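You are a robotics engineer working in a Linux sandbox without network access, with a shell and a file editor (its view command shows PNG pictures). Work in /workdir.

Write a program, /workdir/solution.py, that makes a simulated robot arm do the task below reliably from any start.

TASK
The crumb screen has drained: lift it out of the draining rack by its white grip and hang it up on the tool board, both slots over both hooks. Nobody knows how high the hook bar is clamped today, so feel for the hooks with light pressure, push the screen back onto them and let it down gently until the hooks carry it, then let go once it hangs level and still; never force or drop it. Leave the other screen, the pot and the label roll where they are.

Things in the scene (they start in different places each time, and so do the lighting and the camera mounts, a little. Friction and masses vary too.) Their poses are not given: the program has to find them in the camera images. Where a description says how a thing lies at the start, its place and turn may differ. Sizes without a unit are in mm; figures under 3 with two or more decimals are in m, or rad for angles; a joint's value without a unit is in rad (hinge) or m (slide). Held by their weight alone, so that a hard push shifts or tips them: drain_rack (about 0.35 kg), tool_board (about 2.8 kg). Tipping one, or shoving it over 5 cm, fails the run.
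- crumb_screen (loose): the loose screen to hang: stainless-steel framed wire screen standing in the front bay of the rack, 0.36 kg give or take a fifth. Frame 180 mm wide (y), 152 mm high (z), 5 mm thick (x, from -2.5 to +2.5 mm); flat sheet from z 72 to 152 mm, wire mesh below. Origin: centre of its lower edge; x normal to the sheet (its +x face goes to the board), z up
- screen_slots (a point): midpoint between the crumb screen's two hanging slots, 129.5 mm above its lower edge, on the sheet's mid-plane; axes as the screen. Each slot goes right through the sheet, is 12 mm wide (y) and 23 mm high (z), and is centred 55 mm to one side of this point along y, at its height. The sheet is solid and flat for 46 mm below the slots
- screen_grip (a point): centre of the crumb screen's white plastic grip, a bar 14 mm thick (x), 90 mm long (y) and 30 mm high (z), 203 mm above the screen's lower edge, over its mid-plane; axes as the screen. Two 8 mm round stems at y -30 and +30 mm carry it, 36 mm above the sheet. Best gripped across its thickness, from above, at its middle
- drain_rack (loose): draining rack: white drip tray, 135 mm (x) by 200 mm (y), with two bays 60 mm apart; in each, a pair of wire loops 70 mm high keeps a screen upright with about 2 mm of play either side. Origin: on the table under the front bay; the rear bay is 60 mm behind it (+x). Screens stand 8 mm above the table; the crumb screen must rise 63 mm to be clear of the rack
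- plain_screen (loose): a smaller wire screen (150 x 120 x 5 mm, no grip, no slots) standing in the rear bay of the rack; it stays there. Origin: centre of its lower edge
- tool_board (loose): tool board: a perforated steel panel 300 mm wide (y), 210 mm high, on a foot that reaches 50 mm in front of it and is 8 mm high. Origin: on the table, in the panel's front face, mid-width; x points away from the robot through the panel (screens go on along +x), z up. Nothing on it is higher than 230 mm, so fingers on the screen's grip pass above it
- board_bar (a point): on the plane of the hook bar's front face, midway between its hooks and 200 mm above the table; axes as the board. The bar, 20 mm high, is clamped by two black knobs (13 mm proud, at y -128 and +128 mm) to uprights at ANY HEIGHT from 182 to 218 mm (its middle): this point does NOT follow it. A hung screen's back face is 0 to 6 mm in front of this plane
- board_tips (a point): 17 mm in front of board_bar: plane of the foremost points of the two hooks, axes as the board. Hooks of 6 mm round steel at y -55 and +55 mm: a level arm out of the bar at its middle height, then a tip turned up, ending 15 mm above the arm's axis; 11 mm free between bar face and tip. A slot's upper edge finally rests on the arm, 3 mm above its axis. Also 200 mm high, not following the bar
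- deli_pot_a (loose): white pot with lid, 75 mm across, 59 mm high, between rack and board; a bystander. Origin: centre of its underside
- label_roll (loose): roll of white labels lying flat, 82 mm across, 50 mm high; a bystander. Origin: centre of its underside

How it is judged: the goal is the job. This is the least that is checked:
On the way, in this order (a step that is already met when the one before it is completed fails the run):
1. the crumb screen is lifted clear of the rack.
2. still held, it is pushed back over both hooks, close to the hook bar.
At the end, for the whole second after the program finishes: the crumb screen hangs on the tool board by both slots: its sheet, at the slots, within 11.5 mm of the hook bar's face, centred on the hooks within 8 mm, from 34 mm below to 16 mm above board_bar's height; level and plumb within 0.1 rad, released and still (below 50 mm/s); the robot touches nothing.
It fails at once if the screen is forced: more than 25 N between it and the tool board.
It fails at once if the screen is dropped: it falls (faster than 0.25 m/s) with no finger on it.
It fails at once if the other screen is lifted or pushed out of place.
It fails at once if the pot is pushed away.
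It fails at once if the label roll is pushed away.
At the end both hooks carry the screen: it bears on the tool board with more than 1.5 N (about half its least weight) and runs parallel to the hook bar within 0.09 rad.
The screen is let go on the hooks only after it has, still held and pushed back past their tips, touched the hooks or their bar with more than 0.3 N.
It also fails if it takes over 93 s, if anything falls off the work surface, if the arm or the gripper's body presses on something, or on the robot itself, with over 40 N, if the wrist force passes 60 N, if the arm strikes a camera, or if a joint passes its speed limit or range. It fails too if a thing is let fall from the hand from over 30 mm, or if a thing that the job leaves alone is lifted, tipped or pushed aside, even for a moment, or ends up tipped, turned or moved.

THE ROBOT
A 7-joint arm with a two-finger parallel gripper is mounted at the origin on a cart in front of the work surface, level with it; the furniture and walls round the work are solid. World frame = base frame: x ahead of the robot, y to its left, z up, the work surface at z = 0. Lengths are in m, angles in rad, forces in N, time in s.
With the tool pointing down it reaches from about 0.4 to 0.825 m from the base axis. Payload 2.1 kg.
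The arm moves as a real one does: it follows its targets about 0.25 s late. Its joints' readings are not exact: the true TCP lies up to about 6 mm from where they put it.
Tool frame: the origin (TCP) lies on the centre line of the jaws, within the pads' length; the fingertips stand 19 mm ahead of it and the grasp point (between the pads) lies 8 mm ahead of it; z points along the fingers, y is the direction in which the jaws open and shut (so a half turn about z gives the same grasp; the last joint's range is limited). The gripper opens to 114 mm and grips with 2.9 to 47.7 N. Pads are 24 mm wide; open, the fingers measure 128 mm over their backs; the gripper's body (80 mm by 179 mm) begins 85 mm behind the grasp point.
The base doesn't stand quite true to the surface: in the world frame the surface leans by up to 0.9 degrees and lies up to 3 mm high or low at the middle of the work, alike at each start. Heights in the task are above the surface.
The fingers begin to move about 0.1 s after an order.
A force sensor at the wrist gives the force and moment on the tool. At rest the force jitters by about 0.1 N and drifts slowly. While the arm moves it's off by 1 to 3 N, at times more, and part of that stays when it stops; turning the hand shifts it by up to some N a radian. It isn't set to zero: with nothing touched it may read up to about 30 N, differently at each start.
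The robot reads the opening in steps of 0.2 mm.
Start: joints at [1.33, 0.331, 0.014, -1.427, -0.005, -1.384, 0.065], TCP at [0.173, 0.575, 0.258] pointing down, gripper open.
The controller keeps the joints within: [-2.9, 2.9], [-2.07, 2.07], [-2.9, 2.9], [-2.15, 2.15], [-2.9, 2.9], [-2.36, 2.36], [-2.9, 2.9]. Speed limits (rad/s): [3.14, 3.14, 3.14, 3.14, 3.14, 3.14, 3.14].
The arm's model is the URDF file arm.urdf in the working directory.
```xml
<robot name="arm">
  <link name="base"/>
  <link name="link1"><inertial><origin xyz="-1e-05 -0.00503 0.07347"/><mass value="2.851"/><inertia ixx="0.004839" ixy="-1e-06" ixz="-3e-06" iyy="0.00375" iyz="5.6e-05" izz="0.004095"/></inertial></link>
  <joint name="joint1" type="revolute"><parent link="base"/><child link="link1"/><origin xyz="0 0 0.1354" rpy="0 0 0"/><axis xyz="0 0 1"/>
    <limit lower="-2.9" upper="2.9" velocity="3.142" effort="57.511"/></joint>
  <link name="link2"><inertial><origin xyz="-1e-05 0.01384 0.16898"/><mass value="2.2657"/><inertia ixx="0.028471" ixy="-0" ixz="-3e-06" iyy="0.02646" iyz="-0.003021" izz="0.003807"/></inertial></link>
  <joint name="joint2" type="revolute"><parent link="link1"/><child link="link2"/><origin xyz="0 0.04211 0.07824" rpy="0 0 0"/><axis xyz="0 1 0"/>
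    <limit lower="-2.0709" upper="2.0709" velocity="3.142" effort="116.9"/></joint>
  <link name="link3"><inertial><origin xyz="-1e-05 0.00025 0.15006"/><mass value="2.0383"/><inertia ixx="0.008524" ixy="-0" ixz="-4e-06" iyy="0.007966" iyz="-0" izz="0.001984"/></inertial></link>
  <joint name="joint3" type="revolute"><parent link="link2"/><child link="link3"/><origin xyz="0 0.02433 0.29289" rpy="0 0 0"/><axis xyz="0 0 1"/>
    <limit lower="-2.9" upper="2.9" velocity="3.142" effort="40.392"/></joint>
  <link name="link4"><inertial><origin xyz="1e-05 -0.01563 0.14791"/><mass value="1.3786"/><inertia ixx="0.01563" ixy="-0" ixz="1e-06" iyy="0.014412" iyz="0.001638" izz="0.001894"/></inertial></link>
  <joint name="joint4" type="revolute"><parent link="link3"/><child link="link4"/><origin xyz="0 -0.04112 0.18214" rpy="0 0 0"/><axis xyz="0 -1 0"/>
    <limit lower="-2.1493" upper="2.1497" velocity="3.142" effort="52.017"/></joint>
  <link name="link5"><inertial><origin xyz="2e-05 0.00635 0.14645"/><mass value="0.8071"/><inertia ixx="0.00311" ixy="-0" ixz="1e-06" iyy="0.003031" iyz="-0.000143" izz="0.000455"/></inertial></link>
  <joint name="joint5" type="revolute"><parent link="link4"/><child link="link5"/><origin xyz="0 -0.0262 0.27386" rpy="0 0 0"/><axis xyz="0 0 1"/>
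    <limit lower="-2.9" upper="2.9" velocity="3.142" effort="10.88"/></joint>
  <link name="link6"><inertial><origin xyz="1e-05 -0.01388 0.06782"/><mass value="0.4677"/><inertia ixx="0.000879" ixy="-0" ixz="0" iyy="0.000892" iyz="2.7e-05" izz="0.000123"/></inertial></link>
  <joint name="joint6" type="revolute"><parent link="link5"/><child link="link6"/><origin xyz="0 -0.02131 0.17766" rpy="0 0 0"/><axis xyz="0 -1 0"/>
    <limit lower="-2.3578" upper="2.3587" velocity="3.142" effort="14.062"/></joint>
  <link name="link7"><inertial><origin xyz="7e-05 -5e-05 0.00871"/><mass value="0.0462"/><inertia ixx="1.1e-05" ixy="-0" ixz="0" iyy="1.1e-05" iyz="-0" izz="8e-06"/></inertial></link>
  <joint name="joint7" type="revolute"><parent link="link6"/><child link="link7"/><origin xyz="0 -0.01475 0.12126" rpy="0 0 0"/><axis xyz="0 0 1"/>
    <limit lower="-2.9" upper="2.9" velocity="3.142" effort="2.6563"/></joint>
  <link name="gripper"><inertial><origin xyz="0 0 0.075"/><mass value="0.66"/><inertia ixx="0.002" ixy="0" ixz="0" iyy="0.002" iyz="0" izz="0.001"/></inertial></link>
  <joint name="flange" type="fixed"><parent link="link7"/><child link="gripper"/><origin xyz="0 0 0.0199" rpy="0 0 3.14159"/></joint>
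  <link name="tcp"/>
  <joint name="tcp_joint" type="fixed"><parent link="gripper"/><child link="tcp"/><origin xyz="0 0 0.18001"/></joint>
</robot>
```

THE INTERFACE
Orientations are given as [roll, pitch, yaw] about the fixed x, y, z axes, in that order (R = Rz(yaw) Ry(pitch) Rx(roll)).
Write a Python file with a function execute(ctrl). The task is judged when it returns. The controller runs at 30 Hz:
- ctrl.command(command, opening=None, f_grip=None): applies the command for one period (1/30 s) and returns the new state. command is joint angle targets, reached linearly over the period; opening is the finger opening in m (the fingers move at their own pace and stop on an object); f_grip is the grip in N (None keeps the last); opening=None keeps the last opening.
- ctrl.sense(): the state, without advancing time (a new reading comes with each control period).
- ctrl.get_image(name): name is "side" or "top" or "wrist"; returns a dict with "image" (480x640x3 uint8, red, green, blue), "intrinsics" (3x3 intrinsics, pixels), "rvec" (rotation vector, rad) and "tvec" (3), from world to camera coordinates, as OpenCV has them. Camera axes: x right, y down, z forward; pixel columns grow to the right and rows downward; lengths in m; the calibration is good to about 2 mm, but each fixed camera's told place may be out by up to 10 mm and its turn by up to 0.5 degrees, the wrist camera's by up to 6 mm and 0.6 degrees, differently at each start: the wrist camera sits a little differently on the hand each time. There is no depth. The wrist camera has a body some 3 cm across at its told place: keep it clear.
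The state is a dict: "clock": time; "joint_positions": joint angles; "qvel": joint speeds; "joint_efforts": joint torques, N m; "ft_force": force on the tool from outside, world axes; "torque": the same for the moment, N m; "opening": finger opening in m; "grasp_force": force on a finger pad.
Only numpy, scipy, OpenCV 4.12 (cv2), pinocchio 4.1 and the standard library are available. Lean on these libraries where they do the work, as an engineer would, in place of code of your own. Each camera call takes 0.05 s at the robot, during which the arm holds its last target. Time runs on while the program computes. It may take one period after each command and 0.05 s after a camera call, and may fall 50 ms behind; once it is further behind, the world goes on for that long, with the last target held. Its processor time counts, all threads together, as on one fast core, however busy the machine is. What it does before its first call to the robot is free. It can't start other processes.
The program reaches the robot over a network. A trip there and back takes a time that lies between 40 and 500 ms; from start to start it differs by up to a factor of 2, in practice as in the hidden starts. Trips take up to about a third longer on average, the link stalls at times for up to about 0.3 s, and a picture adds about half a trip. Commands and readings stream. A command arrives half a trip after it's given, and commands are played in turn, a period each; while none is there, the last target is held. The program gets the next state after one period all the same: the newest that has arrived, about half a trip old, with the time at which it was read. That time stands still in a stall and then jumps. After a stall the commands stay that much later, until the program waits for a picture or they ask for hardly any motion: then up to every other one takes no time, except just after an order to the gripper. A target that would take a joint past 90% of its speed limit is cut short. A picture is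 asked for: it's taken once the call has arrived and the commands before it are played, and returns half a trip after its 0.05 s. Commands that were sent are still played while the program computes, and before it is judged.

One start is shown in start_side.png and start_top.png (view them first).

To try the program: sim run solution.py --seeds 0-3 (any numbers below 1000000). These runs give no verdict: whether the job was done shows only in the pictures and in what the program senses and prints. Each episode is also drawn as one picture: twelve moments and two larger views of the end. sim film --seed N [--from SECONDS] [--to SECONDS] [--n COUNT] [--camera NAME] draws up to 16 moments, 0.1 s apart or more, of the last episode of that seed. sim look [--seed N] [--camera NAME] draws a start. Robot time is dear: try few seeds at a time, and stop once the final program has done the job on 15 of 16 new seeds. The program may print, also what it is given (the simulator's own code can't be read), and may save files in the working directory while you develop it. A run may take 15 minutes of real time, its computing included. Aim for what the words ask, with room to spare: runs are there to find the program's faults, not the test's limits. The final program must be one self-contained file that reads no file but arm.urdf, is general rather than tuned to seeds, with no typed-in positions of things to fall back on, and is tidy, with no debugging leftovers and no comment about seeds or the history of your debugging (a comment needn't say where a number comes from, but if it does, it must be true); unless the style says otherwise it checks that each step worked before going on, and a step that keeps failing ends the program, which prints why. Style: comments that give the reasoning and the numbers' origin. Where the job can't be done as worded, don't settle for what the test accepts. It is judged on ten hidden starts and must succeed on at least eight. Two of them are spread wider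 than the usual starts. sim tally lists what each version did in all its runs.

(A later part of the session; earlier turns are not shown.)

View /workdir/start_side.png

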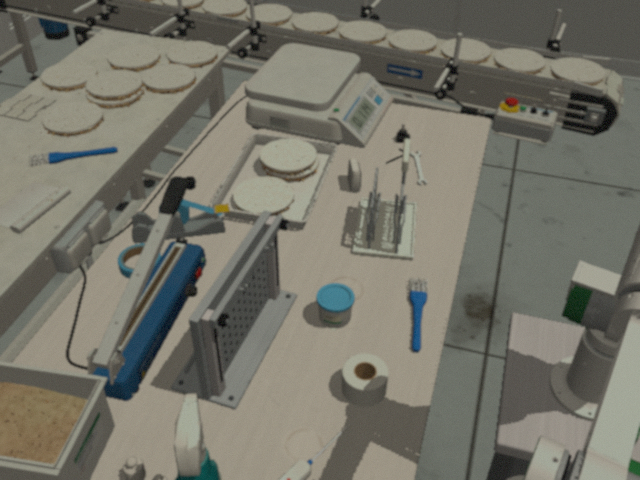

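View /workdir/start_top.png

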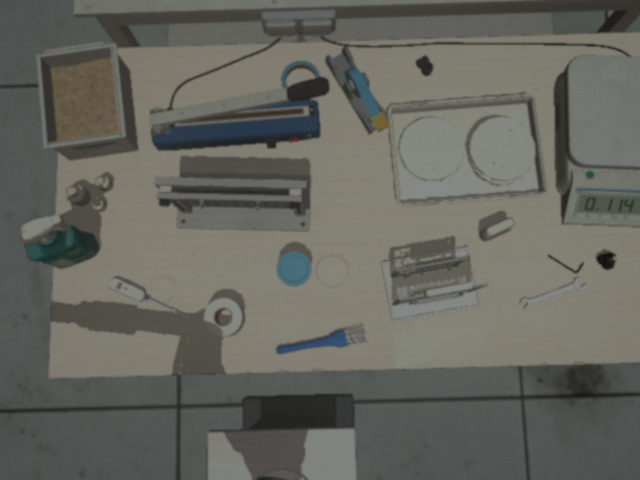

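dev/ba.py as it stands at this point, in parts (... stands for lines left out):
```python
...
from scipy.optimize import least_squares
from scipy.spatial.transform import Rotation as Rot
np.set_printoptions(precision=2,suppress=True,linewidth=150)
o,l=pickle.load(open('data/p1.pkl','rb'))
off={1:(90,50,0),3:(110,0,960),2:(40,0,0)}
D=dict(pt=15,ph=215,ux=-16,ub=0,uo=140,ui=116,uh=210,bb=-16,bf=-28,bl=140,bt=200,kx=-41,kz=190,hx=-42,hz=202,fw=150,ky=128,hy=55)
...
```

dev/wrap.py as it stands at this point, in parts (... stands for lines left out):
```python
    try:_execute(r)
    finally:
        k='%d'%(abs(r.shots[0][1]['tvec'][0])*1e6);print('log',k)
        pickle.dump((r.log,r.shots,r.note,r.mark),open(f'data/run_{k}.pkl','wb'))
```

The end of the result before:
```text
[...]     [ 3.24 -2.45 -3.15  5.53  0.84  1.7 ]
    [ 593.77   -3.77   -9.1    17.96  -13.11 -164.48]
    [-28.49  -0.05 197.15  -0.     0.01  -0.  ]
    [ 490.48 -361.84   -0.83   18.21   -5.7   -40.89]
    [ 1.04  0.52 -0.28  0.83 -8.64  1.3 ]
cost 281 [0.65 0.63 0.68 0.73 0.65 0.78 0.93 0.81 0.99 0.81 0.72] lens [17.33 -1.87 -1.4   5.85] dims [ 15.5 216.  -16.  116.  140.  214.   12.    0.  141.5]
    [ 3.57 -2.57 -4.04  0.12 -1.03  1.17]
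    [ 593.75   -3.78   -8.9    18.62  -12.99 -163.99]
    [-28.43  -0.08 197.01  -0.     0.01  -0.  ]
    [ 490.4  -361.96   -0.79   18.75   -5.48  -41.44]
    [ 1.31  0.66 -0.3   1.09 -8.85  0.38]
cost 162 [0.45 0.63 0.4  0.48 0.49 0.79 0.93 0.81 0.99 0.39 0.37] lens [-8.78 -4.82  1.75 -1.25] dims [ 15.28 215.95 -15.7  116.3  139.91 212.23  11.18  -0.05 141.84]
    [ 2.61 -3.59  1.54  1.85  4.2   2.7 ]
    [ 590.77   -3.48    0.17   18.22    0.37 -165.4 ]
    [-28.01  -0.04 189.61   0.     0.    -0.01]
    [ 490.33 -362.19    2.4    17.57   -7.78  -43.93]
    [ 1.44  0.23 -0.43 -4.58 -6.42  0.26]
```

```bash
cd /workdir; cat > dev/cal.py <<'E'
import sys;sys.path[:0]=['.','dev']
from rp import *
S=[];U=[]
for fn in sys.argv[1:]:
  a,sc,S1=replay(fn);S+=S1
  if 'first' in fn:
    o,l=pickle.load(open('data/p1.pkl','rb'));V=[View(i,a.mount,[(hand_shape(.114),fk(i['q']))]) for i in o]
    for v in V[1:]:S+=sc.board_sightings(v)[:2 if v in V[:4] else 1]
    for v in V[4:]:S.append(Sighting(v,SCREEN,S1[6].chain))
  U.append(a.mount)
L=np.zeros(4)
def pixels(self,p):
    n=p[:,:2]/p[:,2:];n=n*(1+L[0]+L[1]*np.minimum(2,(n*n).sum(1,keepdims=True)))+L[2:4];K=self.intrinsics
    return n*K[0,0]+K[:2,2]
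View.pixels=pixels
U=list(dict.fromkeys(U+[u for s in S for u in s.chain if u.spread.all()]+[s.view.slack for s in S]))
for s in S:
    if s.shape is BAR:s.chain[1].spread[0]=2*MM
dims=[(STAND,0,15.5),(STAND,2,216),(STAND,0,-16),(STAND,1,116),(STAND,1,140),(STAND,2,214),(BAR,0,12),(BAR,1,141.5),(STAND,0,-50),(STAND,1,150,'foot'),(STAND,1,150,'pan')]
P00={sh:sh.points.copy() for sh in (STAND,BAR,SCREEN)};B={}
for sh,P0 in P00.items():
    B[sh]=np.zeros(P0.shape+(len(dims),))
    for j,(shp,ax,val,*w) in enumerate(dims):
        if shp is sh:
            m=np.ones(len(P0),bool) if not w else (P0[:,2]<.0081)==(w[0]=='foot')
            B[sh][m&(abs(P0[:,ax]*1e3-val)<1e-6),ax,j]=MM
            if ax==1:B[sh][m&(abs(P0[:,ax]*1e3+val)<1e-6),ax,j]=-MM
from scipy.spatial import cKDTree
n=4+len(dims)
x=np.r_[np.zeros(n),np.concatenate([six(inv(u.expected)@u.pose)/u.spread for u in U])]
for ls,ds in [(np.zeros(4),0),(np.zeros(4),5),(np.array([0,.03,0,0]),5),(np.array([.01,.03,.01,.01]),5)]:
  for it in range(6):
    sh=[s.match(2,S) for s in S];ix=[cKDTree(s.shape.points).query(s.matches[0])[1] for s in S]
    def f(x):
        L[:]=x[:4]*ls
        for u,v in zip(U,x[n:].reshape(-1,6)):u.pose=u.expected@frame(*v*u.spread)
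        for k in P00:k.points=P00[k]+B[k]@(x[4:n]*ds)
        r=[x]
        for s,i in zip(S,ix):
            _,T,N=s.matches
            r.append(2*((s.view.pixels(apply(inv(s.view.camera)@s.pose,s.shape.points[i]))-T)*N).sum(1))
        return np.concatenate(r)
    r=least_squares(lambda d:f(x+d),0*x,x_scale=100,max_nfev=2);x=x+r.x;f(x)
  print('cost %.0f'%r.cost,np.mean(sh).round(3),'lens',L*1e3,'dims',x[4:n]*ds+[d[2] for d in dims])
  for u in U[:5]:print('   ',six(u.pose)*1e3)
E
OPENBLAS_NUM_THREADS=1 python3 dev/cal.py data/first.pkl
```

```text
the tool board [0.61 0.7  0.63 0.74 0.61 0.77]
the screen in its rack [0.93 0.81]
the held screen before the board [0.99 0.76 0.57]
slip [ 0.53  0.23 -0.09 -3.   -5.72 -2.22] slack [ 0.44  0.06  0.44 -0.42 -0.29  0.69]
Traceback (most recent call last):
  File "/workdir/dev/cal.py", line 33, in <module>
    sh=[s.match(2,S) for s in S];ix=[cKDTree(s.shape.points).query(s.matches[0])[1] for s in S]
        ~~~~~~~^^^^^
  File "/workdir/solution.py", line 264, in match
    raise StepFailed("a thing to be measured is out of the wrist camera's sight")
solution.StepFailed: a thing to be measured is out of the wrist camera's sight
```

```bash
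cd /workdir; python3 - <<'E'
s=open('dev/cal.py').read()
s=s.replace("for v in V[1:]:","for v in V[1:5]:")
s=s.replace("n=4+len(dims)\n","""n=4+len(dims)
[s.match(2,S) for s in S];ix=[cKDTree(s.shape.points).query(s.matches[0])[1] for s in S]
def mt(s,i,reach=2):
    rel=inv(s.view.camera)@s.pose;P=s.shape.points[i];px=s.view.pixels(apply(rel,P));al=s.view.pixels(apply(rel,P+MM*s.shape.along[i]))-px
    N=al[:,::-1]*[1,-1]/norm(al,axis=1,keepdims=True);fo,d=s.view.edges_near(px,N,reach)
    s.matches=P,px+d[:,None]*N,N*(fo/np.sqrt(1+(3*d/reach)**4))[:,None];return np.mean(fo&(abs(d)<.5))
""").replace("sh=[s.match(2,S) for s in S];ix=[cKDTree(s.shape.points).query(s.matches[0])[1] for s in S]","sh=[mt(s,i) for s,i in zip(S,ix)]")
s+="draw(S[:11],2)\n"
open('dev/cal.py','w').write(s)
E
OPENBLAS_NUM_THREADS=1 python3 dev/cal.py data/first.pkl
```

```text
the tool board [0.61 0.7  0.63 0.74 0.61 0.77]
the screen in its rack [0.93 0.81]
the held screen before the board [0.99 0.76 0.57]
slip [ 0.53  0.23 -0.09 -3.   -5.72 -2.22] slack [ 0.44  0.06  0.44 -0.42 -0.29  0.69]
cost 586 0.554 lens [0. 0. 0. 0.] dims [ 15.5 216.  -16.  116.  140.  214.   12.  141.5 -50.  150.  150. ]
    [ 2.36 -2.81  0.83  4.41  3.41  0.43]
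    [ 593.57   -3.71   -8.48   15.02  -12.74 -163.78]
    [-28.71  -0.   197.59   0.     0.01  -0.01]
    [ 490.55 -362.51   -0.03   16.14   -6.36  -41.45]
    [ 0.5   0.39 -0.26 -1.58 -6.37 -2.18]
cost 441 0.707 lens [0. 0. 0. 0.] dims [ 15.61 210.86 -15.1  117.45 140.45 207.4   11.14 142.39 -50.15 150.28 150.17]
    [ 2.87 -3.05 -0.42  3.19  2.09  0.87]
    [ 592.06   -3.58   -3.13   16.89   -4.03 -164.37]
    [-27.74  -0.02 191.84  -0.    -0.    -0.  ]
    [ 490.21 -361.87    1.43   18.25   -6.73  -41.38]
    [ 1.54 -0.11 -0.41 -2.86 -5.56 -1.77]
cost 462 0.725 lens [0.   0.94 0.   0.  ] dims [ 15.62 210.46 -15.21 117.55 140.51 207.12  11.15 142.6  -50.56 150.35 150.27]
    [ 3.17 -3.25 -0.56  2.81  1.14  0.53]
    [ 592.17   -3.51   -2.83   17.25   -3.73 -164.46]
    [-27.66  -0.03 191.28  -0.01  -0.     0.01]
    [ 490.33 -361.84    1.6    18.69   -7.57  -41.16]
    [ 1.79 -0.13 -0.33 -0.69 -5.71 -1.97]
cost 451 0.725 lens [-10.6   -1.89  -2.51  -0.98] dims [ 15.63 209.06 -15.23 117.48 140.43 205.72  11.14 142.47 -50.58 150.4  150.19]
    [ 2.83 -3.53  2.13  2.44  0.1  -0.87]
    [ 591.57   -3.43   -0.46   16.45   -2.83 -163.62]
    [-27.57  -0.03 189.76  -0.    -0.     0.01]
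    [ 490.12 -361.98    2.69   17.38   -7.92  -40.33]
    [ 1.59  0.02 -0.32 -1.59 -4.47 -3.51]
```

```bash
cd /workdir; python3 - <<'E'
s=open('dev/part1.py').read()+open('dev/part2.py').read()
def rep(a,b):
    global s
    assert s.count(a)==1,a
    s=s.replace(a,b)
rep('''# Sizes are the task's where it gives them. The panel's top and thickness, the uprights and
# the bar's length and depth were triangulated from wrist pictures.
PANEL = [(0, 15.5, -150, 150, 8, 216), *pair(-16, 0, 116, 140, 8, 214)]''','''# Sizes are the task's where it gives them; the others (the panel's thickness, the foot's
# rear, the uprights, the bar's length and depth) were measured in camera pictures.
PANEL = [(0, 15.6, -150, 150, 8, 210), *pair(-15.2, 0, 117.5, 140.5, 8, 206.5)]''')
rep('''BAR = Shape([(0, 12, -141.5, 141.5, -10, 10)],  # origin: on its face, between the hooks' arms
''','''# The bar's origin is on its face, between the hooks' arms. Its edges are rounded and show
# 0.4 mm inside the corners. Knobs and hooks only hide.
BAR = Shape([(0.4, 11.6, -142.5, 142.5, -9.6, 9.6)],
''')
rep("(-28, -16, -141.5, 141.5, 190, 210)","(-28, -16, -142.5, 142.5, 190, 210)")
rep('''    """A step did not work; the message says why."""
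''','''    """A step did not work; the message says why."""


def require(condition, complaint):
    if not condition:
        raise StepFailed(complaint)


def attempt(step, tries, recover=lambda: None):
    """Run a step, recovering and trying again if it fails; the last failure is passed on."""
    for left in reversed(range(tries)):
        try:
            return step()
        except StepFailed as failure:
            recover()
            if not left:
                raise
            print(f"Trying again: {failure}.")
''')
rep('''        if not len(points):
            raise StepFailed("a thing to be measured is out of the wrist camera's sight")
''','''        require(len(points), "a thing to be measured is out of the wrist camera's sight")
''')
rep("# With the pairs fixed the problem is nearly linear, so a loose tolerance will do.","# With the pairs fixed the problem is nearly linear, so one full step will do.")
rep('''    def __init__(self, pose, shift, turn):''','''    def __init__(self, pose, shift=0.0, turn=0.0):''')
rep("Unknown(np.eye(4), 0, 0)","Unknown(np.eye(4))")
s=s[:s.index("# ----------------------------------------------------------------------- arm")]
s+='''# ----------------------------------------------------------------------- arm

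class Arm:
    """Straight-line tool moves, readings and wrist pictures, over a link with delay."""

    def __init__(self, ctrl):
        self.model = pin.buildModelFromUrdf("arm.urdf")
        self.data = self.model.createData()
        self.tcp = self.model.getFrameId("tcp")
        self.ctrl = ctrl
        # Taken at rest, this picture gives the camera's told place on the hand, so that
        # later ones say where the tool was at their very moment.
        camera = View(ctrl.get_image("wrist")).told
        self.state = ctrl.sense()
        self.joints = np.array(self.state["joint_positions"])  # the last target sent
        self.camera_to_tool = inv(camera) @ self.pose
        self.mount = Unknown(np.eye(4), 3.5 * MM, 0.005)  # out by up to 6 mm and 0.6 degrees

    def forward(self, joints):
        pin.framesForwardKinematics(self.model, self.data, np.asarray(joints))
        return self.data.oMf[self.tcp].homogeneous.copy()

    def inverse(self, pose):
        """Joints for a tool pose, or None. The spare joint 3 eases to zero: elbow straight up."""
        joints = self.joints.copy()
        spare = 0.9 * joints[2]
        for _ in range(60):
            now = self.forward(joints)
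            error = np.r_[pose[:3, 3] - now[:3, 3], pin.log3(pose[:3, :3] @ now[:3, :3].T),
                          spare - joints[2]]
            if norm(error) < 1e-6:
                return joints if all(abs(joints) < self.model.upperPositionLimit - 0.03) else None
            jacobian = pin.computeFrameJacobian(self.model, self.data, joints, self.tcp,
                                                pin.LOCAL_WORLD_ALIGNED)
            change = np.linalg.lstsq(np.vstack([jacobian, np.eye(7)[2]]), error, rcond=1e-4)[0]
            joints += change * min(1, 0.2 / norm(change))
        return None

    @property
    def target(self):
        return self.forward(self.joints)

    @property
    def pose(self):
        """Tool pose at the time of the newest reading."""
        return self.forward(self.state["joint_positions"])

    @property
    def wrench(self):
        return np.concatenate([self.state["ft_force"], self.state["torque"]])

    def step(self, pose=None, **gripper):
        """One control period: towards a tool pose, or holding the last target."""
        if pose is not None:
            joints = self.inverse(pose)
            if joints is None:
                raise StepFailed(f"the arm cannot reach {pose[:3, 3].round(3)}")
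            self.joints = joints
        self.state = self.ctrl.command(self.joints, **gripper)

    def move(self, goal, speed=0.25):
        """Minimum-jerk move at a mean speed, turning at 0.8 rad/s on average at most."""
        start = self.target
        way = six(inv(start) @ goal)
        seconds = max(norm(way[:3]) / speed, norm(way[3:]) / 0.8, 0.7)
        for s in np.linspace(0, 1, round(seconds / PERIOD) + 1)[1:]:
            self.step(start @ frame(*way * s ** 3 * (10 - 15 * s + 6 * s * s)))

    def until(self, condition, seconds, lasting=4, steer=lambda: None):
        """Follow `steer` until a condition holds in several readings running; False if never."""
        count = 0
        for _ in range(round(seconds / PERIOD)):
            clock = self.state["clock"]
            self.step(steer())
            if self.state["clock"] > clock:  # in a stall the old reading is repeated
                count = count + 1 if condition() else 0
            if count >= lasting:
                return True
        return False

    def settle(self):
        """Wait until the readings show the arm at rest on its target."""
        def arrived():
            return (norm(self.state["joint_positions"] - self.joints) < 0.004
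                    and norm(self.state["qvel"]) < 0.015)
        require(self.until(arrived, 6), "the arm does not come to rest on its target")

    def mean_wrench(self):
        """Mean of ten fresh readings, holding still."""
        readings = {}
        while len(readings) < 10:
            self.step()
            readings[self.state["clock"]] = self.wrench
        return np.mean(list(readings.values()), axis=0)

    def look(self):
        """A wrist picture at rest, and the tool's pose when it was taken."""
        self.settle()
        return self.picture()

    def picture(self):
        view = View(self.ctrl.get_image("wrist"), self.mount)
        tool = view.told @ self.camera_to_tool
        view.covers.append((hand_shape(self.state["opening"]), tool))
        return view, tool

    def look_from(self, pose):
        """A wrist picture from a tool pose, raised if the elbow cannot fold that far."""
        for rise in np.arange(0, 0.15, 0.02):
            if self.inverse(frame(z=rise - 0.02) @ pose) is not None:
                break
        self.move(frame(z=rise) @ pose)
        return self.look()[0]


def hand_down(x, y, z, turn=0.0, tilt=0.0):
    """Tool pose in a thing's frame: fingers down, jaws closing along its x.

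    Unturned, the camera is on the robot's side of a held screen and the last joint has the
    most room. `turn` is about the fingers, `tilt` swings them towards +x.
    """
    return frame(x, y, z, ry=-tilt) @ frame(rz=turn - np.pi / 2) @ frame(rx=np.pi)


# ------------------------------------------------------------ finding things

def find_roughly(ctrl):
    """Board and screen poses from the fixed cameras. True matches score about 0.45."""
    top, side = View(ctrl.get_image("top")), View(ctrl.get_image("side"))
    score, board = survey(top, side, ROUGH_BOARD, 0)
    require(score > 0.25, "the fixed cameras do not show the tool board")
    # The board's long parallel edges can pass for the screens', so its place is left out.
    score, screen = survey(top, side, ROUGH_RACK, 8 * MM,
                           lambda pose: any(abs((inv(board) @ pose)[:2, 3]) > [0.1, 0.17]))
    require(score > 0.25, "the fixed cameras do not show the screen in its rack")
    return board, screen


class Scene:
    """What the wrist pictures so far say about the board, its bar and the screen."""

    # Shadows and faces of equal shade can hide half the edges of a right fit.
    LEAST_SHARE = 0.4
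    # Search room for the errors of the top camera, the mount, the arm and the surface.
    AROUND = grid(span(32 * MM, 2 * MM), span(32 * MM, 2 * MM), span(16 * MM, 4 * MM))

    def __init__(self, arm):
        self.arm = arm
        self.sightings = []
        self.board = self.bar = None

    @property
    def bar_pose(self):
        return self.board.pose @ self.bar.pose

    def fit(self, new, what):
        """Fit everything to all the pictures; the new sightings are kept if they fit well."""
        sightings = new + self.sightings
        links = dict.fromkeys(link for s in sightings for link in (s.view.slack, *s.chain))
        unknowns = [self.arm.mount, *(link for link in links if link.spread.all())]
        shares = refine(sightings, unknowns, (2, 2, 1.5))[:len(new)]
        require(np.mean(shares) > self.LEAST_SHARE, f"the wrist pictures do not match {what}")
        self.sightings = sightings

    def board_sightings(self, view):
        return [Sighting(view, STAND, [self.board]), Sighting(view, BAR, [self.board, self.bar])]

    def measure_board(self, rough):
        """Look at the board while the hand makes a half turn, which exposes the mount's error."""
        views = [self.arm.look_from(rough @ hand_down(*place)) for place in
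                 [(-0.15, -0.02, 0.30, np.pi, 0.3),
                  (-0.16, 0.02, 0.29, np.pi / 2, 0.45),
                  (-0.14, 0.02, 0.30, 0.0, 0.25)]]
        # It leans with the surface, by up to 0.9 degrees.
        self.board = Unknown(rough, [0.02, 0.02, 0.005], [0.012, 0.012, 0.05])
        for view in views:
            # Until the mount is known the views disagree, so each is first fitted alone
            # and starts the joint fit with all of its disagreement in its slack.
            _, pose = best_match([view], ROUGH_STAND, rough, self.AROUND,
                                 grid(zs=span(0.06, 0.015)))
            alone = Unknown(pose, 0.01, 0.012)
            refine([Sighting(view, STAND, [alone])], [alone])
            view.slack.pose = inv(view.camera) @ rough @ inv(alone.pose) @ view.camera
        refine([Sighting(view, STAND, [self.board]) for view in views],
               [self.arm.mount, self.board, *(view.slack for view in views)], (2, 2))
        # The bar only slides up and down, within 18 mm of 200 mm.
        heights = grid(zs=span(20 * MM, MM)) @ self.board.pose[:3, :3].T
        _, bar = best_match(views, BAR, self.board.pose @ frame(BAR_FACE, 0, 0.2), heights, grid())
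        self.bar = Unknown(inv(self.board.pose) @ bar, [0.2 * MM, 0.1 * MM, 0.02], 1e-4)
        self.fit([s for view in views for s in self.board_sightings(view)], "the tool board")

    def measure_screen(self, rough):
        """Pose of the screen in the rack, where it may lean by 4 mm of play in 62 mm."""
        views = [self.arm.look_from(rough @ hand_down(*place)) for place in
                 [(-0.11, 0.04, 0.28, 0.0, 0.2), (-0.035, 0.04, 0.28)]]
        _, pose = best_match(views, ROUGH_RACK, rough, self.AROUND, grid(zs=span(0.06, 0.02)))
        close = span(8 * MM, MM)
        _, pose = best_match(views, ROUGH_SCREEN, pose, grid(close, close, span(4 * MM, 2 * MM)),
                             grid(0, span(0.075, 0.015), span(0.03, 0.015)))
        screen = Unknown(pose, 0.01, [0.012, 0.04, 0.04])
        sightings = [Sighting(view, SCREEN, [screen]) for view in views]
        refine(sightings, [screen])
        self.fit(sightings, "the screen in its rack")
        return screen.pose

    def measure_hold(self, hold):
        """Correct the screen's pose in the hand, from a picture that shows the board as well.

        What error is left in the mount and the arm then shifts both alike and drops out.
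        """
        view, tool = self.arm.picture()
        view.slack.spread *= 2  # the arm now carries a load
        slip = Unknown(np.eye(4), 1.5 * MM, 0.01)
        sightings = [Sighting(view, SCREEN, [Unknown(tool), slip, Unknown(hold)]),
                     *self.board_sightings(view)]
        shares = refine(sightings, [slip, view.slack], (6, 4, 3, 2))
        require(shares[0] > self.LEAST_SHARE, "the screen is not in the hand as it was gripped")
        self.fit(sightings, "the held screen at the board")
        return slip.pose @ hold

    def measure_hung(self, expected):
        """Pose of the released screen."""
        view, _ = self.arm.look()
        screen = Unknown(expected, 3 * MM, 0.02)
        shares = refine([Sighting(view, SCREEN, [screen]), *self.board_sightings(view)],
                        [screen, view.slack])
        require(shares[0] > self.LEAST_SHARE, "the screen is not seen where it was let go")
        return screen.pose


# ---------------------------------------------------------------- picking up

# The fingertips, 19 mm beyond the TCP, end at the grip's lower edge (188 mm): the pads
# cover its whole height and stay above everything on the board.
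GRASP = hand_down(0, 0, 207 * MM)
GRIP_THICKNESS = 14 * MM
AJAR = 50 * MM
FIRM_GRIP = 40.0  # keeps the screen from pivoting when it is pressed on the hooks


def holding(arm):
    return abs(arm.state["opening"] - GRIP_THICKNESS) < 3 * MM and arm.state["grasp_force"] > 2


def grip_screen(arm, screen):
    """Close the fingers on the grip; returns the screen's pose in the tool frame."""
    arm.step(opening=AJAR, f_grip=10.0)
    arm.move(screen @ frame(z=55 * MM) @ GRASP, 0.1)
    arm.move(screen @ GRASP, 0.05)
    arm.step(opening=26 * MM)
    arm.settle()
    hold = inv(arm.pose) @ screen
    for opening in np.linspace(26 * MM, 10 * MM, 15):  # slowly, not to knock the light rack
        arm.step(opening=opening)
    arm.step(opening=0.0, f_grip=FIRM_GRIP)
    require(arm.until(lambda: holding(arm), 3, lasting=8), "the fingers did not close on the grip")
    return hold


def let_go(arm):
    """Ease the grip, open slowly and draw the fingers up off it."""
    for force in np.linspace(FIRM_GRIP / 2, 3.0, 10):
        arm.step(f_grip=force)
    for opening in np.linspace(GRIP_THICKNESS - MM, 32 * MM, 20):
        arm.step(opening=opening)
    require(arm.until(lambda: arm.state["opening"] > 28 * MM, 3), "the fingers do not open")
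    arm.move(frame(z=60 * MM) @ arm.target, 0.05)


def lift_out(arm):
    """Draw the screen out of its loops (63 mm) along its own plane, then above the plain one."""
    arm.move(arm.target @ frame(z=-75 * MM), 0.04)
    arm.move(frame(z=70 * MM) @ arm.target, 0.08)
    require(holding(arm), "the screen slipped out of the fingers as it was lifted")


# ------------------------------------------------------------------- hanging

# Places below are those of the point midway between the slots, on the screen's back face,
# in the bar's frame. Seen from the front a hook spans -3 to +15 mm; a slot is 23 mm high.
SLOTS = frame(2.5 * MM, 0, 129.5 * MM)
TIPS = -17 * MM
ENTRY = 6 * MM  # height at which the slots pass the hooks with 2.5 mm either way
SEATED = -8.5 * MM  # height at which their upper edges lie on the arms


def carry_to_board(arm, bar, hold):
    """Cross over, then come down before the hooks, the lower edge still well above the pot."""
    goal = bar @ frame(TIPS - 15 * MM, 0, ENTRY + 28 * MM) @ inv(hold @ SLOTS)
    arm.move(frame(z=max(arm.target[2, 3] - goal[2, 3], 0)) @ goal, 0.18)
    arm.move(goal, 0.07)
    arm.settle()
    require(holding(arm), "the screen slipped out of the fingers on the way")


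class Hanger:
    """Puts the held screen on the hooks by touch.

    The joints' servos integrate: a target left 1 mm inside a contact builds up about 2.5 N a
    second, and the board only stands by its weight. So in contact the target is always set
    from the measured place, ahead of it by GIVE for each newton that is still wanted.
    """

    PRESSURE = 1.5
    GIVE = 0.4 * MM  # less than the arm yields (about 0.6 mm/N), so the delay cannot make it ring
    TOUCH = 0.5
    LEVER = 0.265  # wrist sensor to slots

    def __init__(self, arm):
        self.arm = arm
        self.bar = self.slots = self.zero = self.goal = None
        self.tips = self.last_touch = None

    @property
    def place(self):
        return (inv(self.bar) @ self.arm.pose @ self.slots)[:3, 3]

    def tool(self):
        return self.bar @ frame(*self.goal) @ inv(self.slots)

    def felt(self):
        """Force of the board on the screen: (pushing it back, sideways, upwards).

        The level ones are taken from the moment, which is several times steadier.
        """
        force, moment = (self.arm.wrench - self.zero).reshape(2, 3) @ self.bar[:3, :3]
        return moment[1] / self.LEVER, moment[0] / self.LEVER, force[2]

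    def go(self, goal, speed):
        self.goal = np.array(goal)
        self.arm.move(self.tool(), speed)

    def press(self, pace=1.0):
        """Lean lightly towards the board, and give way to a hook that meets a slot's side."""
        push, side, lift = self.felt()
        require(push < 6 and abs(lift) < 3, "the screen catches on the hooks")
        self.goal[0] = self.place[0] + self.GIVE * (pace * self.PRESSURE - push)
        self.goal[1] += 3 * MM * PERIOD * (side - np.clip(side, -0.2, 0.2))

    def slide_down(self):
        """Sink while the sheet rubs on the hooks, and only a little more once it is free.

        The touch is lost when the slots' lower edges are about 2.5 mm round the hooks' bends;
        3 mm lower still the hooks are in the middle of the slots.
        """
        self.press()
        if self.felt()[0] > self.TOUCH:
            self.last_touch = self.place[2]
            if self.tips is None:
                self.tips = self.place[0]
        lowest = ENTRY + 11 * MM if self.tips is None else self.last_touch - 3 * MM
        require(lowest > ENTRY - 9 * MM, "the slots slid past the hooks")
        self.goal[2] = max(self.goal[2] - 2.5 * MM * PERIOD, lowest)
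        return self.tool()

    def push_back(self):
        """Briskly along the hooks' arms while nothing is felt, lightly for the last 4.5 mm."""
        free = self.felt()[0] < self.TOUCH and self.place[0] < self.tips + 12.5 * MM
        self.press(2.5 if free else 1.0)
        return self.tool()

    def thread(self, bar, hold):
        """Feel for the hooks and push the slots over them until the sheet meets the bar."""
        self.bar, self.slots = bar, hold @ SLOTS
        self.tips = self.last_touch = None
        # Start high, so that the hooks are sure to meet the solid sheet below the slots.
        self.go([TIPS - 3.5 * MM, 0, ENTRY + 18 * MM], 0.015)
        self.arm.settle()
        self.zero = self.arm.mean_wrench()

        def entered():
            require(self.tips is not None or self.place[0] < TIPS + 6 * MM, "no hooks were felt")
            return (self.tips is not None and self.place[0] > self.tips + 3 * MM
                    and self.felt()[0] < self.TOUCH)

        def at_bar():  # past the 6 mm tips with the whole 5 mm sheet, and stopped
            return self.place[0] > self.tips + 14 * MM and self.felt()[0] > 1.5 * self.TOUCH

        require(self.arm.until(entered, 18, 2, self.slide_down), "the slots did not find the hooks")
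        require(self.arm.until(at_bar, 14, 3, self.push_back), "the screen did not reach the bar")

    def back_out(self):
        """Undo a failed threading: take any load off the tips and come straight out."""
        if self.goal is not None:
            _, y, z = self.place
            self.go([self.place[0] - MM, y, z + MM], 0.01)
            self.go([TIPS - 8 * MM, y, z + MM], 0.01)
            self.goal = None

    def let_down(self):
        """Lower the screen, midway between bar and tips, until the hooks bear its weight."""
        weight = 0.36 * 9.81
        x, _, z = self.place
        seat = z + SEATED - ENTRY
        self.go([x - 2.5 * MM, self.goal[1], z - 4 * MM], 0.005)
        self.arm.until(lambda: self.felt()[0] < self.TOUCH / 2, 2)
        self.zero = self.arm.mean_wrench()  # it touches nothing here

        def sink():
            self.goal[2] -= PERIOD * (4 * MM if self.goal[2] > seat + 3 * MM else 1.2 * MM)
            require(self.goal[2] > seat - 6 * MM, "the hooks do not take the screen's weight")
            return self.tool()

        def bear():  # the arm is about twice as stiff up and down
            self.goal[2] = self.place[2] - self.GIVE / 2 * (weight - self.felt()[2])
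            return self.tool()

        def carried():
            return abs(self.felt()[2] - weight) < weight / 3 and norm(self.arm.state["qvel"]) < 0.015

        self.arm.until(lambda: self.felt()[2] > weight / 3, 12, 2, sink)
        require(self.arm.until(carried, 8, 10, bear), "the screen does not come to rest on the hooks")
        require(abs(self.place[2] - seat) < 5 * MM, "the screen rests, but not on the hooks' arms")


def check_hanging(bar, screen):
    """The screen must sit behind the tips, down on both arms, level, plumb and parallel."""
    x, y, z, *turn = six(inv(bar) @ screen @ SLOTS)
    report = (f"{-x / MM:.1f} mm from the bar, {y / MM:+.1f} mm off centre, "
              f"{(z - SEATED) / MM:+.1f} mm in height, {norm(turn):.3f} rad from true")
    require(x > -9 * MM and abs(y) < 6 * MM and abs(z - SEATED) < 7 * MM and norm(turn) < 0.07,
            f"the screen does not hang properly ({report})")
    return report


def hang_screen(ctrl):
    arm = Arm(ctrl)
    scene, hanger = Scene(arm), Hanger(arm)
    board, screen = attempt(lambda: find_roughly(ctrl), 2)
    attempt(lambda: scene.measure_board(board), 2)
    hold = attempt(lambda: grip_screen(arm, scene.measure_screen(screen)), 2, lambda: let_go(arm))
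    lift_out(arm)

    def put_on_hooks():
        carry_to_board(arm, scene.bar_pose, hold)
        seen = scene.measure_hold(hold)
        hanger.thread(scene.bar_pose, seen)
        return seen

    def check_held():
        seen = scene.measure_hold(hold)
        check_hanging(scene.bar_pose, arm.pose @ seen)
        return arm.pose @ seen

    hold = attempt(put_on_hooks, 3, hanger.back_out)
    hanger.let_down()
    screen = attempt(check_held, 2)
    let_go(arm)
    arm.move(screen @ hand_down(-0.06, 0.04, 0.28), 0.1)
    return attempt(lambda: check_hanging(scene.bar_pose, scene.measure_hung(screen)), 2)


def execute(ctrl):
    try:
        print(f"The screen hangs on both hooks: {hang_screen(ctrl)}.")
    except StepFailed as failure:
        # The fingers stay as they are: a held screen is never let go off the hooks.
        print(f"Stopped: {failure}.")
'''
rep("def __init__(self, shot, mount=None, covers=()):","def __init__(self, shot, mount=None):")
rep("self.covers = list(covers)","self.covers = []")
open('solution.py','w').write(s)
E
cat > dev/wrap.py <<'E'

class _Rec:
    def __init__(s,c):s.c=c;s.log=[];s.shots=[];s.note=None;s.mark=0
    def sense(s):return s.c.sense()
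    def command(s,q,**k):
        r=s.c.command(q,**k);s.log.append((np.array(q),k,r));return r
    def get_image(s,n):
        r=s.c.get_image(n);s.shots.append((n,r,len(s.log)));return r
np.set_printoptions(precision=1,suppress=True,linewidth=170)
def _after(cls,name,fn):
    old=getattr(cls,name)
    def new(s,*a):
        r=old(s,*a);fn(s,r,*a);return r
    setattr(cls,name,new)
def _sl(s,r):
    c=s.arm.ctrl
    if not c.mark:c.mark=len(c.log);c.note=s.bar,s.slots
_after(Hanger,'slide_down',_sl)
_pk=[np.zeros(3)]
def _f(s,r):_pk[0]=np.maximum(_pk[0],np.abs(r))
_after(Hanger,'felt',_f)
_after(Hanger,'thread',lambda s,r,*a:print('t=%.1f tips %.1f last %.1f'%(s.arm.state['clock'],s.tips*1e3,s.last_touch*1e3),'bar',s.place*1e3,'peak',_pk[0]))
_after(Hanger,'let_down',lambda s,r:print('seat',s.place*1e3,np.array(s.felt()),'peak',_pk[0]))
_after(Scene,'fit',lambda s,r,new,w:print(w[:12],[round(100*x.match(1.5,new)) for x in new],'mount',six(s.arm.mount.pose)*1e3,'bar %.1f'%(s.bar.pose[2,3]*1e3),six(new[0].chain[len(new[0].chain)//2].pose)*1e3))
_execute=execute
def execute(ctrl):
    import pickle
    r=_Rec(ctrl)
    try:_execute(r)
    finally:
        k='%d'%(abs(r.shots[1][1]['tvec'][0])*1e6);print('log',k)
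        pickle.dump((r.log,r.shots,r.note,r.mark),open(f'data/run_{k}.pkl','wb'))
E
cat solution.py dev/wrap.py > dev/t.py; sim run dev/t.py --seeds 1; python3 dev/tl.py data/run_87803.pkl 7
```

```text
seed 1: ran (59.63 s, 2.04 s of it while the program computed)
  peaks (forces smoothed over 0.04 s; joint_speed as a share of its limit): {'wrist_N': 4.52, 'joint_speed': 0.54}
  printed:
    the tool boa [70, 70, 68, 72, 69, 75] mount [ 2.8 -3.5 -0.9  1.8  2.   0.6] bar 191.1 [ 591.4   -3.5   -1.9   17.7   -2.  -163.9]
    the screen i [93, 81] mount [ 2.8 -3.2 -1.7  2.   2.   0.8] bar 191.1 [ 490.5 -362.2    2.8   17.3   -8.5  -42.2]
    the held scr [92, 79, 85] mount [ 2.8 -3.3 -1.1  2.3  2.1  0.2] bar 191.1 [ 1.6  0.9  0.1 10.6 -0.3  1.5]
    t=45.3 tips -16.7 last 11.3 bar [ 0.1 -0.2  8.6] peak [1.5 0.2 0.7]
    seat [-2.3  0.1 -7.1] [0.2 0.3 3.6] peak [1.5 0.3 3.7]
    the held scr [99, 88, 92] mount [ 3.  -3.5 -0.6  2.2  1.5 -0.8] bar 191.1 [  0.1  -0.6  -0.3 -12.1  -5.3  -4. ]
    The screen hangs on both hooks: 1.9 mm from the bar, -0.0 mm off centre, -1.9 mm in height, 0.011 rad from true.
    log 87803
seed 1 drawn, picture: /workdir/pics/film_18_1.png
1 run
29.23 [-20.50  24.00] [-20.29   0.06  24.09] [-0.02 -0.04  0.01] [-0.03 -0.01  0.01] 13.9 40.0
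29.47 [-20.50  24.00] [-20.39   0.00  24.03] [-0.01 -0.00  0.02] [ 0.01  0.01 -0.00] 13.9 40.0
29.69 [-19.85  23.58] [-20.45  -0.02  24.01] [-0.02  0.05  0.01] [-0.01  0.03 -0.04] 13.9 40.0
29.93 [-19.66  23.00] [-20.21   0.04  23.94] [ 0.00 -0.01  0.07] [ 0.00  0.01 -0.02] 13.9 40.0
30.17 [-19.55  22.42] [-20.15   0.04  23.59] [-0.13 -0.11  0.05] [-0.00  0.05 -0.02] 13.9 40.0
30.39 [-19.04  21.83] [-19.46   0.05  23.24] [ 0.02  0.03 -0.01] [ 0.03  0.02 -0.00] 13.9 40.0
30.62 [-18.42  21.25] [-18.94   0.09  22.85] [-0.01  0.03  0.02] [ 0.04  0.03 -0.02] 13.9 40.0
30.87 [-17.95  20.67] [-18.48   0.11  22.11] [-0.01 -0.09  0.09] [ 0.01  0.03 -0.02] 13.9 40.0
31.06 [-17.59  20.08] [-18.16   0.10  21.57] [-0.00 -0.08 -0.01] [ 0.03  0.04 -0.02] 13.9 40.0
31.32 [-17.09  19.50] [-17.66   0.10  20.87] [-0.09 -0.21  0.12] [-0.02  0.02 -0.03] 13.9 40.0
31.56 [-16.71  18.92] [-17.23   0.11  20.33] [-0.07 -0.16  0.11] [-0.03  0.05 -0.01] 13.9 40.0
31.77 [-16.29  18.33] [-16.85   0.10  19.76] [-0.16 -0.14  0.14] [ 0.00  0.05  0.00] 13.9 40.0
32.03 [-16.24  17.75] [-16.77   0.02  19.09] [-0.25 -0.12  0.04] [ 0.04  0.13 -0.05] 13.9 40.0
32.25 [-16.20  17.17] [-16.77  -0.05  18.49] [-0.29 -0.22  0.14] [-0.00  0.12 -0.05] 13.9 40.0
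32.48 [-16.22  17.00] [-16.76  -0.07  17.76] [-0.30 -0.12  0.18] [-0.00  0.11 -0.05] 13.9 40.0
32.71 [-16.22  17.00] [-16.76  -0.09  17.19] [-0.35 -0.21  0.23] [-0.02  0.11 -0.07] 13.9 40.0
32.97 [-16.20  17.00] [-16.73  -0.24  17.03] [-0.38 -0.25  0.32] [ 0.00  0.26 -0.10] 13.9 40.0
33.20 [-16.26  16.92] [-16.64  -0.21  16.95] [-0.64 -0.29  0.31] [-0.08  0.58 -0.11] 13.9 40.0
33.43 [-16.33  16.33] [-16.61  -0.19  16.88] [-0.90 -0.23  0.40] [-0.06  0.77 -0.15] 13.9 40.0
33.65 [-16.35  15.75] [-16.59  -0.16  16.65] [-1.10 -0.16  0.39] [-0.07  0.98 -0.15] 13.9 40.0
33.88 [-16.41  15.17] [-16.56  -0.14  16.24] [-1.19 -0.27  0.40] [-0.03  1.14 -0.20] 13.9 40.0
34.12 [-16.43  14.58] [-16.54  -0.13  15.72] [-1.21 -0.22  0.34] [-0.04  1.27 -0.19] 13.9 40.0
34.37 [-16.48  14.00] [-16.52  -0.17  15.03] [-1.34 -0.24  0.42] [ 0.06  1.36 -0.16] 13.9 40.0
34.59 [-16.47  13.42] [-16.51  -0.23  14.51] [-1.40 -0.21  0.57] [ 0.01  1.39 -0.17] 13.9 40.0
34.78 [-16.48  12.83] [-16.50  -0.26  14.05] [-1.37 -0.25  0.43] [ 0.03  1.43 -0.16] 13.9 40.0
35.05 [-16.45  12.25] [-16.47  -0.27  13.37] [-1.29 -0.22  0.39] [-0.03  1.40 -0.16] 13.9 40.0
35.30 [-16.31  11.67] [-16.39  -0.28  12.74] [-1.21 -0.16  0.24] [-0.00  1.28 -0.17] 13.9 40.0
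35.52 [-16.11  11.08] [-16.23  -0.27  12.18] [-0.98 -0.20  0.08] [ 0.02  0.95 -0.15] 13.9 40.0
35.77 [-15.74  10.50] [-15.98  -0.25  11.62] [-0.71 -0.16  0.04] [ 0.06  0.65 -0.16] 13.9 40.0
36.00 [-15.24   9.92] [-15.62  -0.22  11.08] [-0.42 -0.17  0.05] [ 0.01  0.32 -0.08] 13.9 40.0
36.23 [-14.80   9.33] [-15.28   0.01  10.55] [-0.22 -0.07  0.17] [ 0.01  0.06 -0.04] 13.9 40.0
36.47 [-13.67   8.75] [-13.91   0.28   9.90] [-0.14 -0.34  0.09] [ 0.02  0.06 -0.04] 13.9 40.0
36.70 [-12.05   8.58] [-14.16   0.22   9.23] [-0.18 -0.28  0.28] [-0.04  0.11 -0.01] 13.9 40.0
36.93 [-12.97   8.58] [-13.78   0.20   7.02] [ 0.05 -0.05  0.10] [ 0.02 -0.11 -0.02] 13.9 40.0
37.17 [-11.66   8.58] [-13.31   0.09   7.07] [-0.08 -0.15  0.10] [-0.01  0.04 -0.04] 13.9 40.0
37.38 [-11.08   8.58] [-12.39   0.02   8.16] [ 0.02  0.03  0.12] [ 0.00 -0.01 -0.02] 13.9 40.0
37.62 [-10.45   8.58] [-11.87   0.05   8.89] [-0.02 -0.13  0.08] [ 0.01  0.01 -0.02] 13.9 40.0
37.86 [-9.67  8.58] [-11.00   0.06   8.76] [-0.09 -0.08  0.12] [-0.00  0.00 -0.01] 13.9 40.0
38.09 [-8.92  8.58] [-10.31   0.08   8.61] [-0.11 -0.09  0.10] [ 0.00  0.01 -0.00] 13.9 40.0
38.32 [-8.20  8.58] [-9.60  0.08  8.57] [ 0.02 -0.19  0.13] [ 0.01  0.03 -0.02] 13.9 40.0
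38.54 [-7.45  8.58] [-8.93  0.09  8.58] [ 0.09 -0.08  0.07] [-0.03  0.01 -0.02] 13.9 40.0
38.79 [-6.71  8.58] [-8.12  0.08  8.57] [ 0.02 -0.21  0.23] [-0.01  0.05  0.00] 13.9 40.0
38.92 [-6.24  8.58] [-7.73  0.08  8.58] [-0.16 -0.14  0.06] [-0.02  0.02  0.01] 13.9 40.0
39.24 [-5.34  8.58] [-6.77  0.08  8.57] [-0.16 -0.03  0.17] [ 0.03  0.00 -0.01] 13.9 40.0
39.50 [-5.11  8.58] [-6.45  0.09  8.58] [-0.17 -0.16  0.14] [ 0.00 -0.00 -0.03] 13.9 40.0
39.70 [-4.25  8.58] [-5.71  0.10  8.58] [-0.10  0.03  0.11] [ 0.01  0.03 -0.04] 13.9 40.0
39.97 [-3.81  8.58] [-5.07  0.09  8.58] [-0.23 -0.19  0.03] [ 0.03  0.05 -0.02] 13.9 40.0
40.19 [-2.92  8.58] [-4.34  0.09  8.57] [-0.16 -0.10  0.13] [-0.01  0.02 -0.01] 13.9 40.0
40.43 [-3.23  8.58] [-3.60  0.10  8.58] [-0.13 -0.20  0.15] [ 0.05 -0.03 -0.06] 13.9 40.0
40.64 [-2.56  8.58] [-3.23  0.09  8.57] [-0.12 -0.12  0.16] [ 0.01  0.03 -0.05] 13.9 40.0
40.88 [-2.61  8.58] [-3.14  0.09  8.60] [-0.17 -0.15  0.22] [-0.02  0.01 -0.03] 13.9 40.0
41.12 [-2.08  8.58] [-2.69  0.21  8.58] [ 0.00 -0.11  0.21] [-0.01  0.03 -0.01] 13.9 40.0
41.32 [-1.94  8.58] [-2.49  0.06  8.58] [-0.11 -0.08  0.28] [ 0.01 -0.01 -0.03] 13.9 40.0
41.60 [-1.72  8.58] [-2.14  0.05  8.57] [-0.13 -0.09  0.11] [-0.02  0.01 -0.02] 13.9 40.0
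41.83 [-1.37  8.58] [-1.95  0.09  8.58] [-0.22 -0.22  0.21] [-0.00  0.04 -0.03] 13.9 40.0
42.05 [-1.05  8.58] [-1.59  0.17  8.57] [-0.11 -0.14  0.23] [ 0.02  0.02 -0.01] 13.9 40.0
42.28 [-0.82  8.58] [-1.34  0.04  8.58] [-0.09 -0.14  0.26] [ 0.00  0.03 -0.07] 13.9 40.0
42.51 [-0.50  8.58] [-1.05 -0.03  8.58] [-0.16 -0.06  0.18] [ 0.00  0.00 -0.05] 13.9 40.0
42.74 [-0.25  8.58] [-0.73  0.01  8.58] [-0.21 -0.19  0.08] [-0.00 -0.02 -0.03] 13.9 40.0
42.98 [ 0.09  8.58] [-0.46  0.04  8.58] [-0.22 -0.22  0.11] [ 0.01  0.03 -0.03] 13.9 40.0
43.21 [ 0.36  8.58] [-0.18  0.05  8.58] [-0.22 -0.07  0.08] [ 0.04 -0.01 -0.02] 13.9 40.0
43.47 [ 0.53  8.58] [-0.02  0.03  8.56] [-0.31 -0.12  0.12] [ 0.06  0.11 -0.09] 13.9 40.0
43.69 [ 0.53  8.58] [-0.02 -0.01  8.56] [-0.31 -0.20  0.01] [ 0.06  0.13 -0.04] 13.9 40.0
43.93 [ 0.52  8.58] [-0.02 -0.04  8.57] [-0.25 -0.21  0.04] [ 0.04  0.12 -0.04] 13.9 40.0
44.16 [ 0.54  8.58] [-0.01 -0.23  8.59] [-0.26 -0.24  0.19] [-0.00  0.14 -0.05] 13.9 40.0
44.40 [ 0.55  8.58] [ 0.00 -0.24  8.60] [-0.29 -0.17  0.13] [ 0.03  0.14 -0.06] 13.9 40.0
44.62 [ 0.55  8.58] [ 0.00 -0.24  8.60] [-0.22 -0.21  0.08] [ 0.03  0.15 -0.07] 13.9 40.0
44.83 [ 0.54  8.58] [ 0.00 -0.24  8.60] [-0.30 -0.19  0.08] [ 0.02  0.12 -0.08] 13.9 40.0
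45.08 [ 0.49  8.58] [ 0.10 -0.22  8.59] [-0.74 -0.25  0.20] [-0.05  0.57 -0.19] 13.9 40.0
45.33 [ 0.40  8.58] [ 0.15 -0.21  8.57] [-1.13 -0.37  0.26] [-0.16  0.98 -0.26] 13.9 40.0
45.57 [ 0.14  8.20] [ 0.17 -0.20  8.56] [-1.27 -0.40  0.23] [-0.15  1.20 -0.27] 13.9 40.0
45.77 [-0.89  6.71] [ 0.18 -0.19  8.55] [-1.61 -0.41  0.36] [-0.22  1.54 -0.26] 13.9 40.0
46.03 [-1.99  5.10] [ 0.28 -0.13  8.50] [-2.99 -0.38  0.73] [-0.31  2.96 -0.25] 13.9 40.0
46.22 [-2.35  4.57] [ 0.22 -0.01  6.61] [-1.97 -0.11  0.52] [ 0.02  1.80 -0.25] 13.9 40.0
46.48 [-2.35  4.57] [-0.05 -0.44  4.89] [-0.16 -0.27  0.28] [-0.03  0.05 -0.01] 13.9 40.0
46.72 [-2.35  4.57] [-0.12 -0.48  4.71] [-0.06 -0.30  0.11] [-0.03  0.07 -0.01] 13.9 40.0
46.97 [-2.35  4.31] [-1.28 -0.28  4.64] [-0.16 -0.20  0.27] [ 0.00  0.07 -0.02] 13.9 40.0
47.17 [-2.35  3.37] [-1.83 -0.18  4.63] [-0.11 -0.22  0.24] [ 0.02  0.02 -0.02] 13.9 40.0
47.42 [-2.35  2.44] [-2.36 -0.19  4.20] [-0.06 -0.31  0.22] [ 0.03  0.03 -0.00] 13.9 40.0
47.67 [-2.35  1.51] [-2.46 -0.18  3.52] [-0.02 -0.30  0.27] [ 0.01  0.03  0.00] 13.9 40.0
47.88 [-2.35  0.57] [-2.39 -0.13  2.88] [ 0.01 -0.19  0.27] [ 0.01  0.04 -0.02] 13.9 40.0
48.12 [-2.35 -0.36] [-2.33 -0.11  2.11] [ 0.11 -0.20  0.23] [-0.02  0.03  0.01] 13.9 40.0
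48.33 [-2.35 -1.29] [-2.31 -0.15  1.50] [ 0.06 -0.18  0.29] [-0.02  0.04  0.00] 13.9 40.0
48.58 [-2.35 -2.23] [-2.33 -0.16  0.19] [-0.06 -0.29  0.24] [ 0.01 -0.00 -0.01] 13.9 40.0
48.81 [-2.35 -3.07] [-2.33 -0.18 -1.18] [-0.01 -0.23  0.32] [ 0.00  0.04  0.01] 13.9 40.0
49.07 [-2.35 -3.35] [-2.35 -0.04 -2.32] [ 0.07 -0.42  0.41] [-0.01  0.02 -0.02] 13.9 40.0
49.29 [-2.35 -3.63] [-2.37 -0.01 -3.00] [ 0.03 -0.24  0.31] [-0.01  0.02 -0.02] 13.9 40.0
49.53 [-2.35 -3.91] [-2.36 -0.02 -3.38] [ 0.07 -0.21  0.26] [ 0.00  0.01 -0.02] 13.9 40.0
49.75 [-2.35 -4.19] [-2.35 -0.04 -3.63] [ 0.12 -0.43  0.32] [ 0.00  0.02 -0.01] 13.9 40.0
49.99 [-2.35 -4.47] [-2.37  0.16 -3.95] [-0.01 -0.30  0.31] [ 0.02 -0.00  0.00] 13.9 40.0
50.22 [-2.35 -4.75] [-2.37  0.17 -4.23] [-0.03 -0.35  0.36] [ 0.00  0.01  0.00] 13.9 40.0
50.44 [-2.35 -5.03] [-2.37  0.15 -4.48] [-0.04 -0.34  0.50] [-0.02  0.00 -0.02] 13.9 40.0
50.68 [-2.35 -5.31] [-2.36  0.14 -4.77] [-0.07 -0.28  0.44] [-0.01  0.07  0.02] 13.9 40.0
50.91 [-2.35 -5.59] [-2.36  0.15 -5.04] [ 0.03 -0.26  0.51] [-0.04 -0.00 -0.01] 13.9 40.0
51.17 [-2.35 -5.87] [-2.37  0.14 -5.36] [ 0.02 -0.20  0.42] [-0.01  0.02 -0.00] 13.9 40.0
51.38 [-2.35 -6.15] [-2.36  0.13 -5.61] [ 0.02 -0.24  0.39] [-0.04  0.03  0.01] 13.9 40.0
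51.63 [-2.35 -6.43] [-2.36  0.13 -5.92] [ 0.02 -0.27  0.31] [-0.02  0.02 -0.02] 13.9 40.0
51.87 [-2.35 -6.71] [-2.36  0.12 -6.19] [ 0.01 -0.26  0.35] [-0.02  0.02 -0.01] 13.9 40.0
52.09 [-2.35 -6.99] [-2.36  0.12 -6.46] [-0.08 -0.34  0.27] [ 0.01  0.03 -0.02] 13.9 40.0
52.33 [-2.35 -7.27] [-2.36  0.11 -6.77] [ 0.03 -0.25  0.34] [ 0.01  0.00  0.01] 13.9 40.0
52.55 [-2.35 -7.55] [-2.29  0.11 -6.90] [-0.04 -0.42  0.84] [ 0.03  0.04 -0.02] 13.9 40.0
52.79 [-2.35 -7.44] [-2.15  0.09 -7.00] [-0.06 -0.45  1.64] [ 0.09  0.06  0.01] 13.9 40.0
53.02 [-2.35 -7.29] [-2.13  0.08 -7.06] [-0.20 -0.34  2.75] [ 0.17  0.11  0.03] 13.9 40.0
53.24 [-2.35 -7.16] [-2.23  0.06 -7.11] [-0.15 -0.22  3.57] [ 0.23  0.15  0.07] 13.9 40.0
54.10 [-2.35 -7.09] [-2.32  0.05 -7.14] [-0.21 -0.18  4.19] [ 0.32  0.16  0.12] 13.9 40.0
54.33 [-2.35 -7.09] [-2.30  0.05 -7.14] [-0.10 -0.17  4.18] [ 0.31  0.13  0.02] 13.9 12.4
54.56 [-2.35 -7.09] [-2.34 -0.01 -7.14] [-0.23 -0.14  4.09] [ 0.13  0.10 -0.03] 13.9 3.0
54.79 [-2.35 -7.09] [-2.09 -0.00 -7.13] [-0.07 -0.24  4.12] [-0.02  0.01 -0.02] 16.1 0.0
55.02 [-2.35 -7.09] [-2.30  0.02 -7.13] [-0.09 -0.13  4.13] [-0.02  0.06  0.01] 22.9 0.0
55.26 [-2.35 -7.09] [-2.37  0.05 -7.14] [-0.11 -0.04  4.10] [-0.05  0.08 -0.02] 30.0 0.0
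55.49 [-2.35 -4.96] [-2.37  0.05 -7.14] [-0.06 -0.01  4.11] [-0.04  0.04 -0.04] 31.9 0.0
55.73 [-2.34  8.07] [-2.53  0.02 -7.14] [-0.05 -0.16  4.10] [-0.02  0.05 -0.03] 31.9 0.0
55.94 [-2.33 29.10] [-4.03 -0.27 -5.89] [ 0.07 -0.11  3.83] [-0.02  0.08 -0.06] 31.9 0.0
56.20 [-2.32 46.69] [-2.77  0.19  9.00] [ 0.29 -0.49  3.90] [-0.04  0.04 -0.03] 31.9 0.0
56.42 [-2.32 52.81] [-2.21  0.65 29.50] [-0.03 -0.70  3.90] [-0.02  0.07 -0.01] 31.9 0.0
56.67 [-7.74 54.15] [-2.18  0.97 46.05] [-0.00 -0.15  3.96] [-0.01  0.06 -0.01] 31.9 0.0
56.89 [-39.84  61.51] [-2.57  0.99 51.63] [ 0.06 -0.34  4.05] [-0.08  0.04 -0.02] 31.9 0.0
57.12 [-61.24  66.42] [-12.35   6.06  57.23] [ 0.29 -0.38  4.03] [-0.13 -0.02 -0.01] 31.9 0.0
57.37 [-61.68  66.52] [-43.57  28.42  63.66] [-0.12 -0.02  4.24] [ 0.08  0.12 -0.01] 31.9 0.0
57.59 [-61.68  66.52] [-60.07  36.65  66.34] [-0.06 -0.30  4.06] [ 0.01  0.09  0.00] 31.9 0.0
57.83 [-61.68  66.52] [-61.75  38.00  66.36] [ 0.17 -0.16  4.18] [-0.03  0.03 -0.04] 31.9 0.0
```

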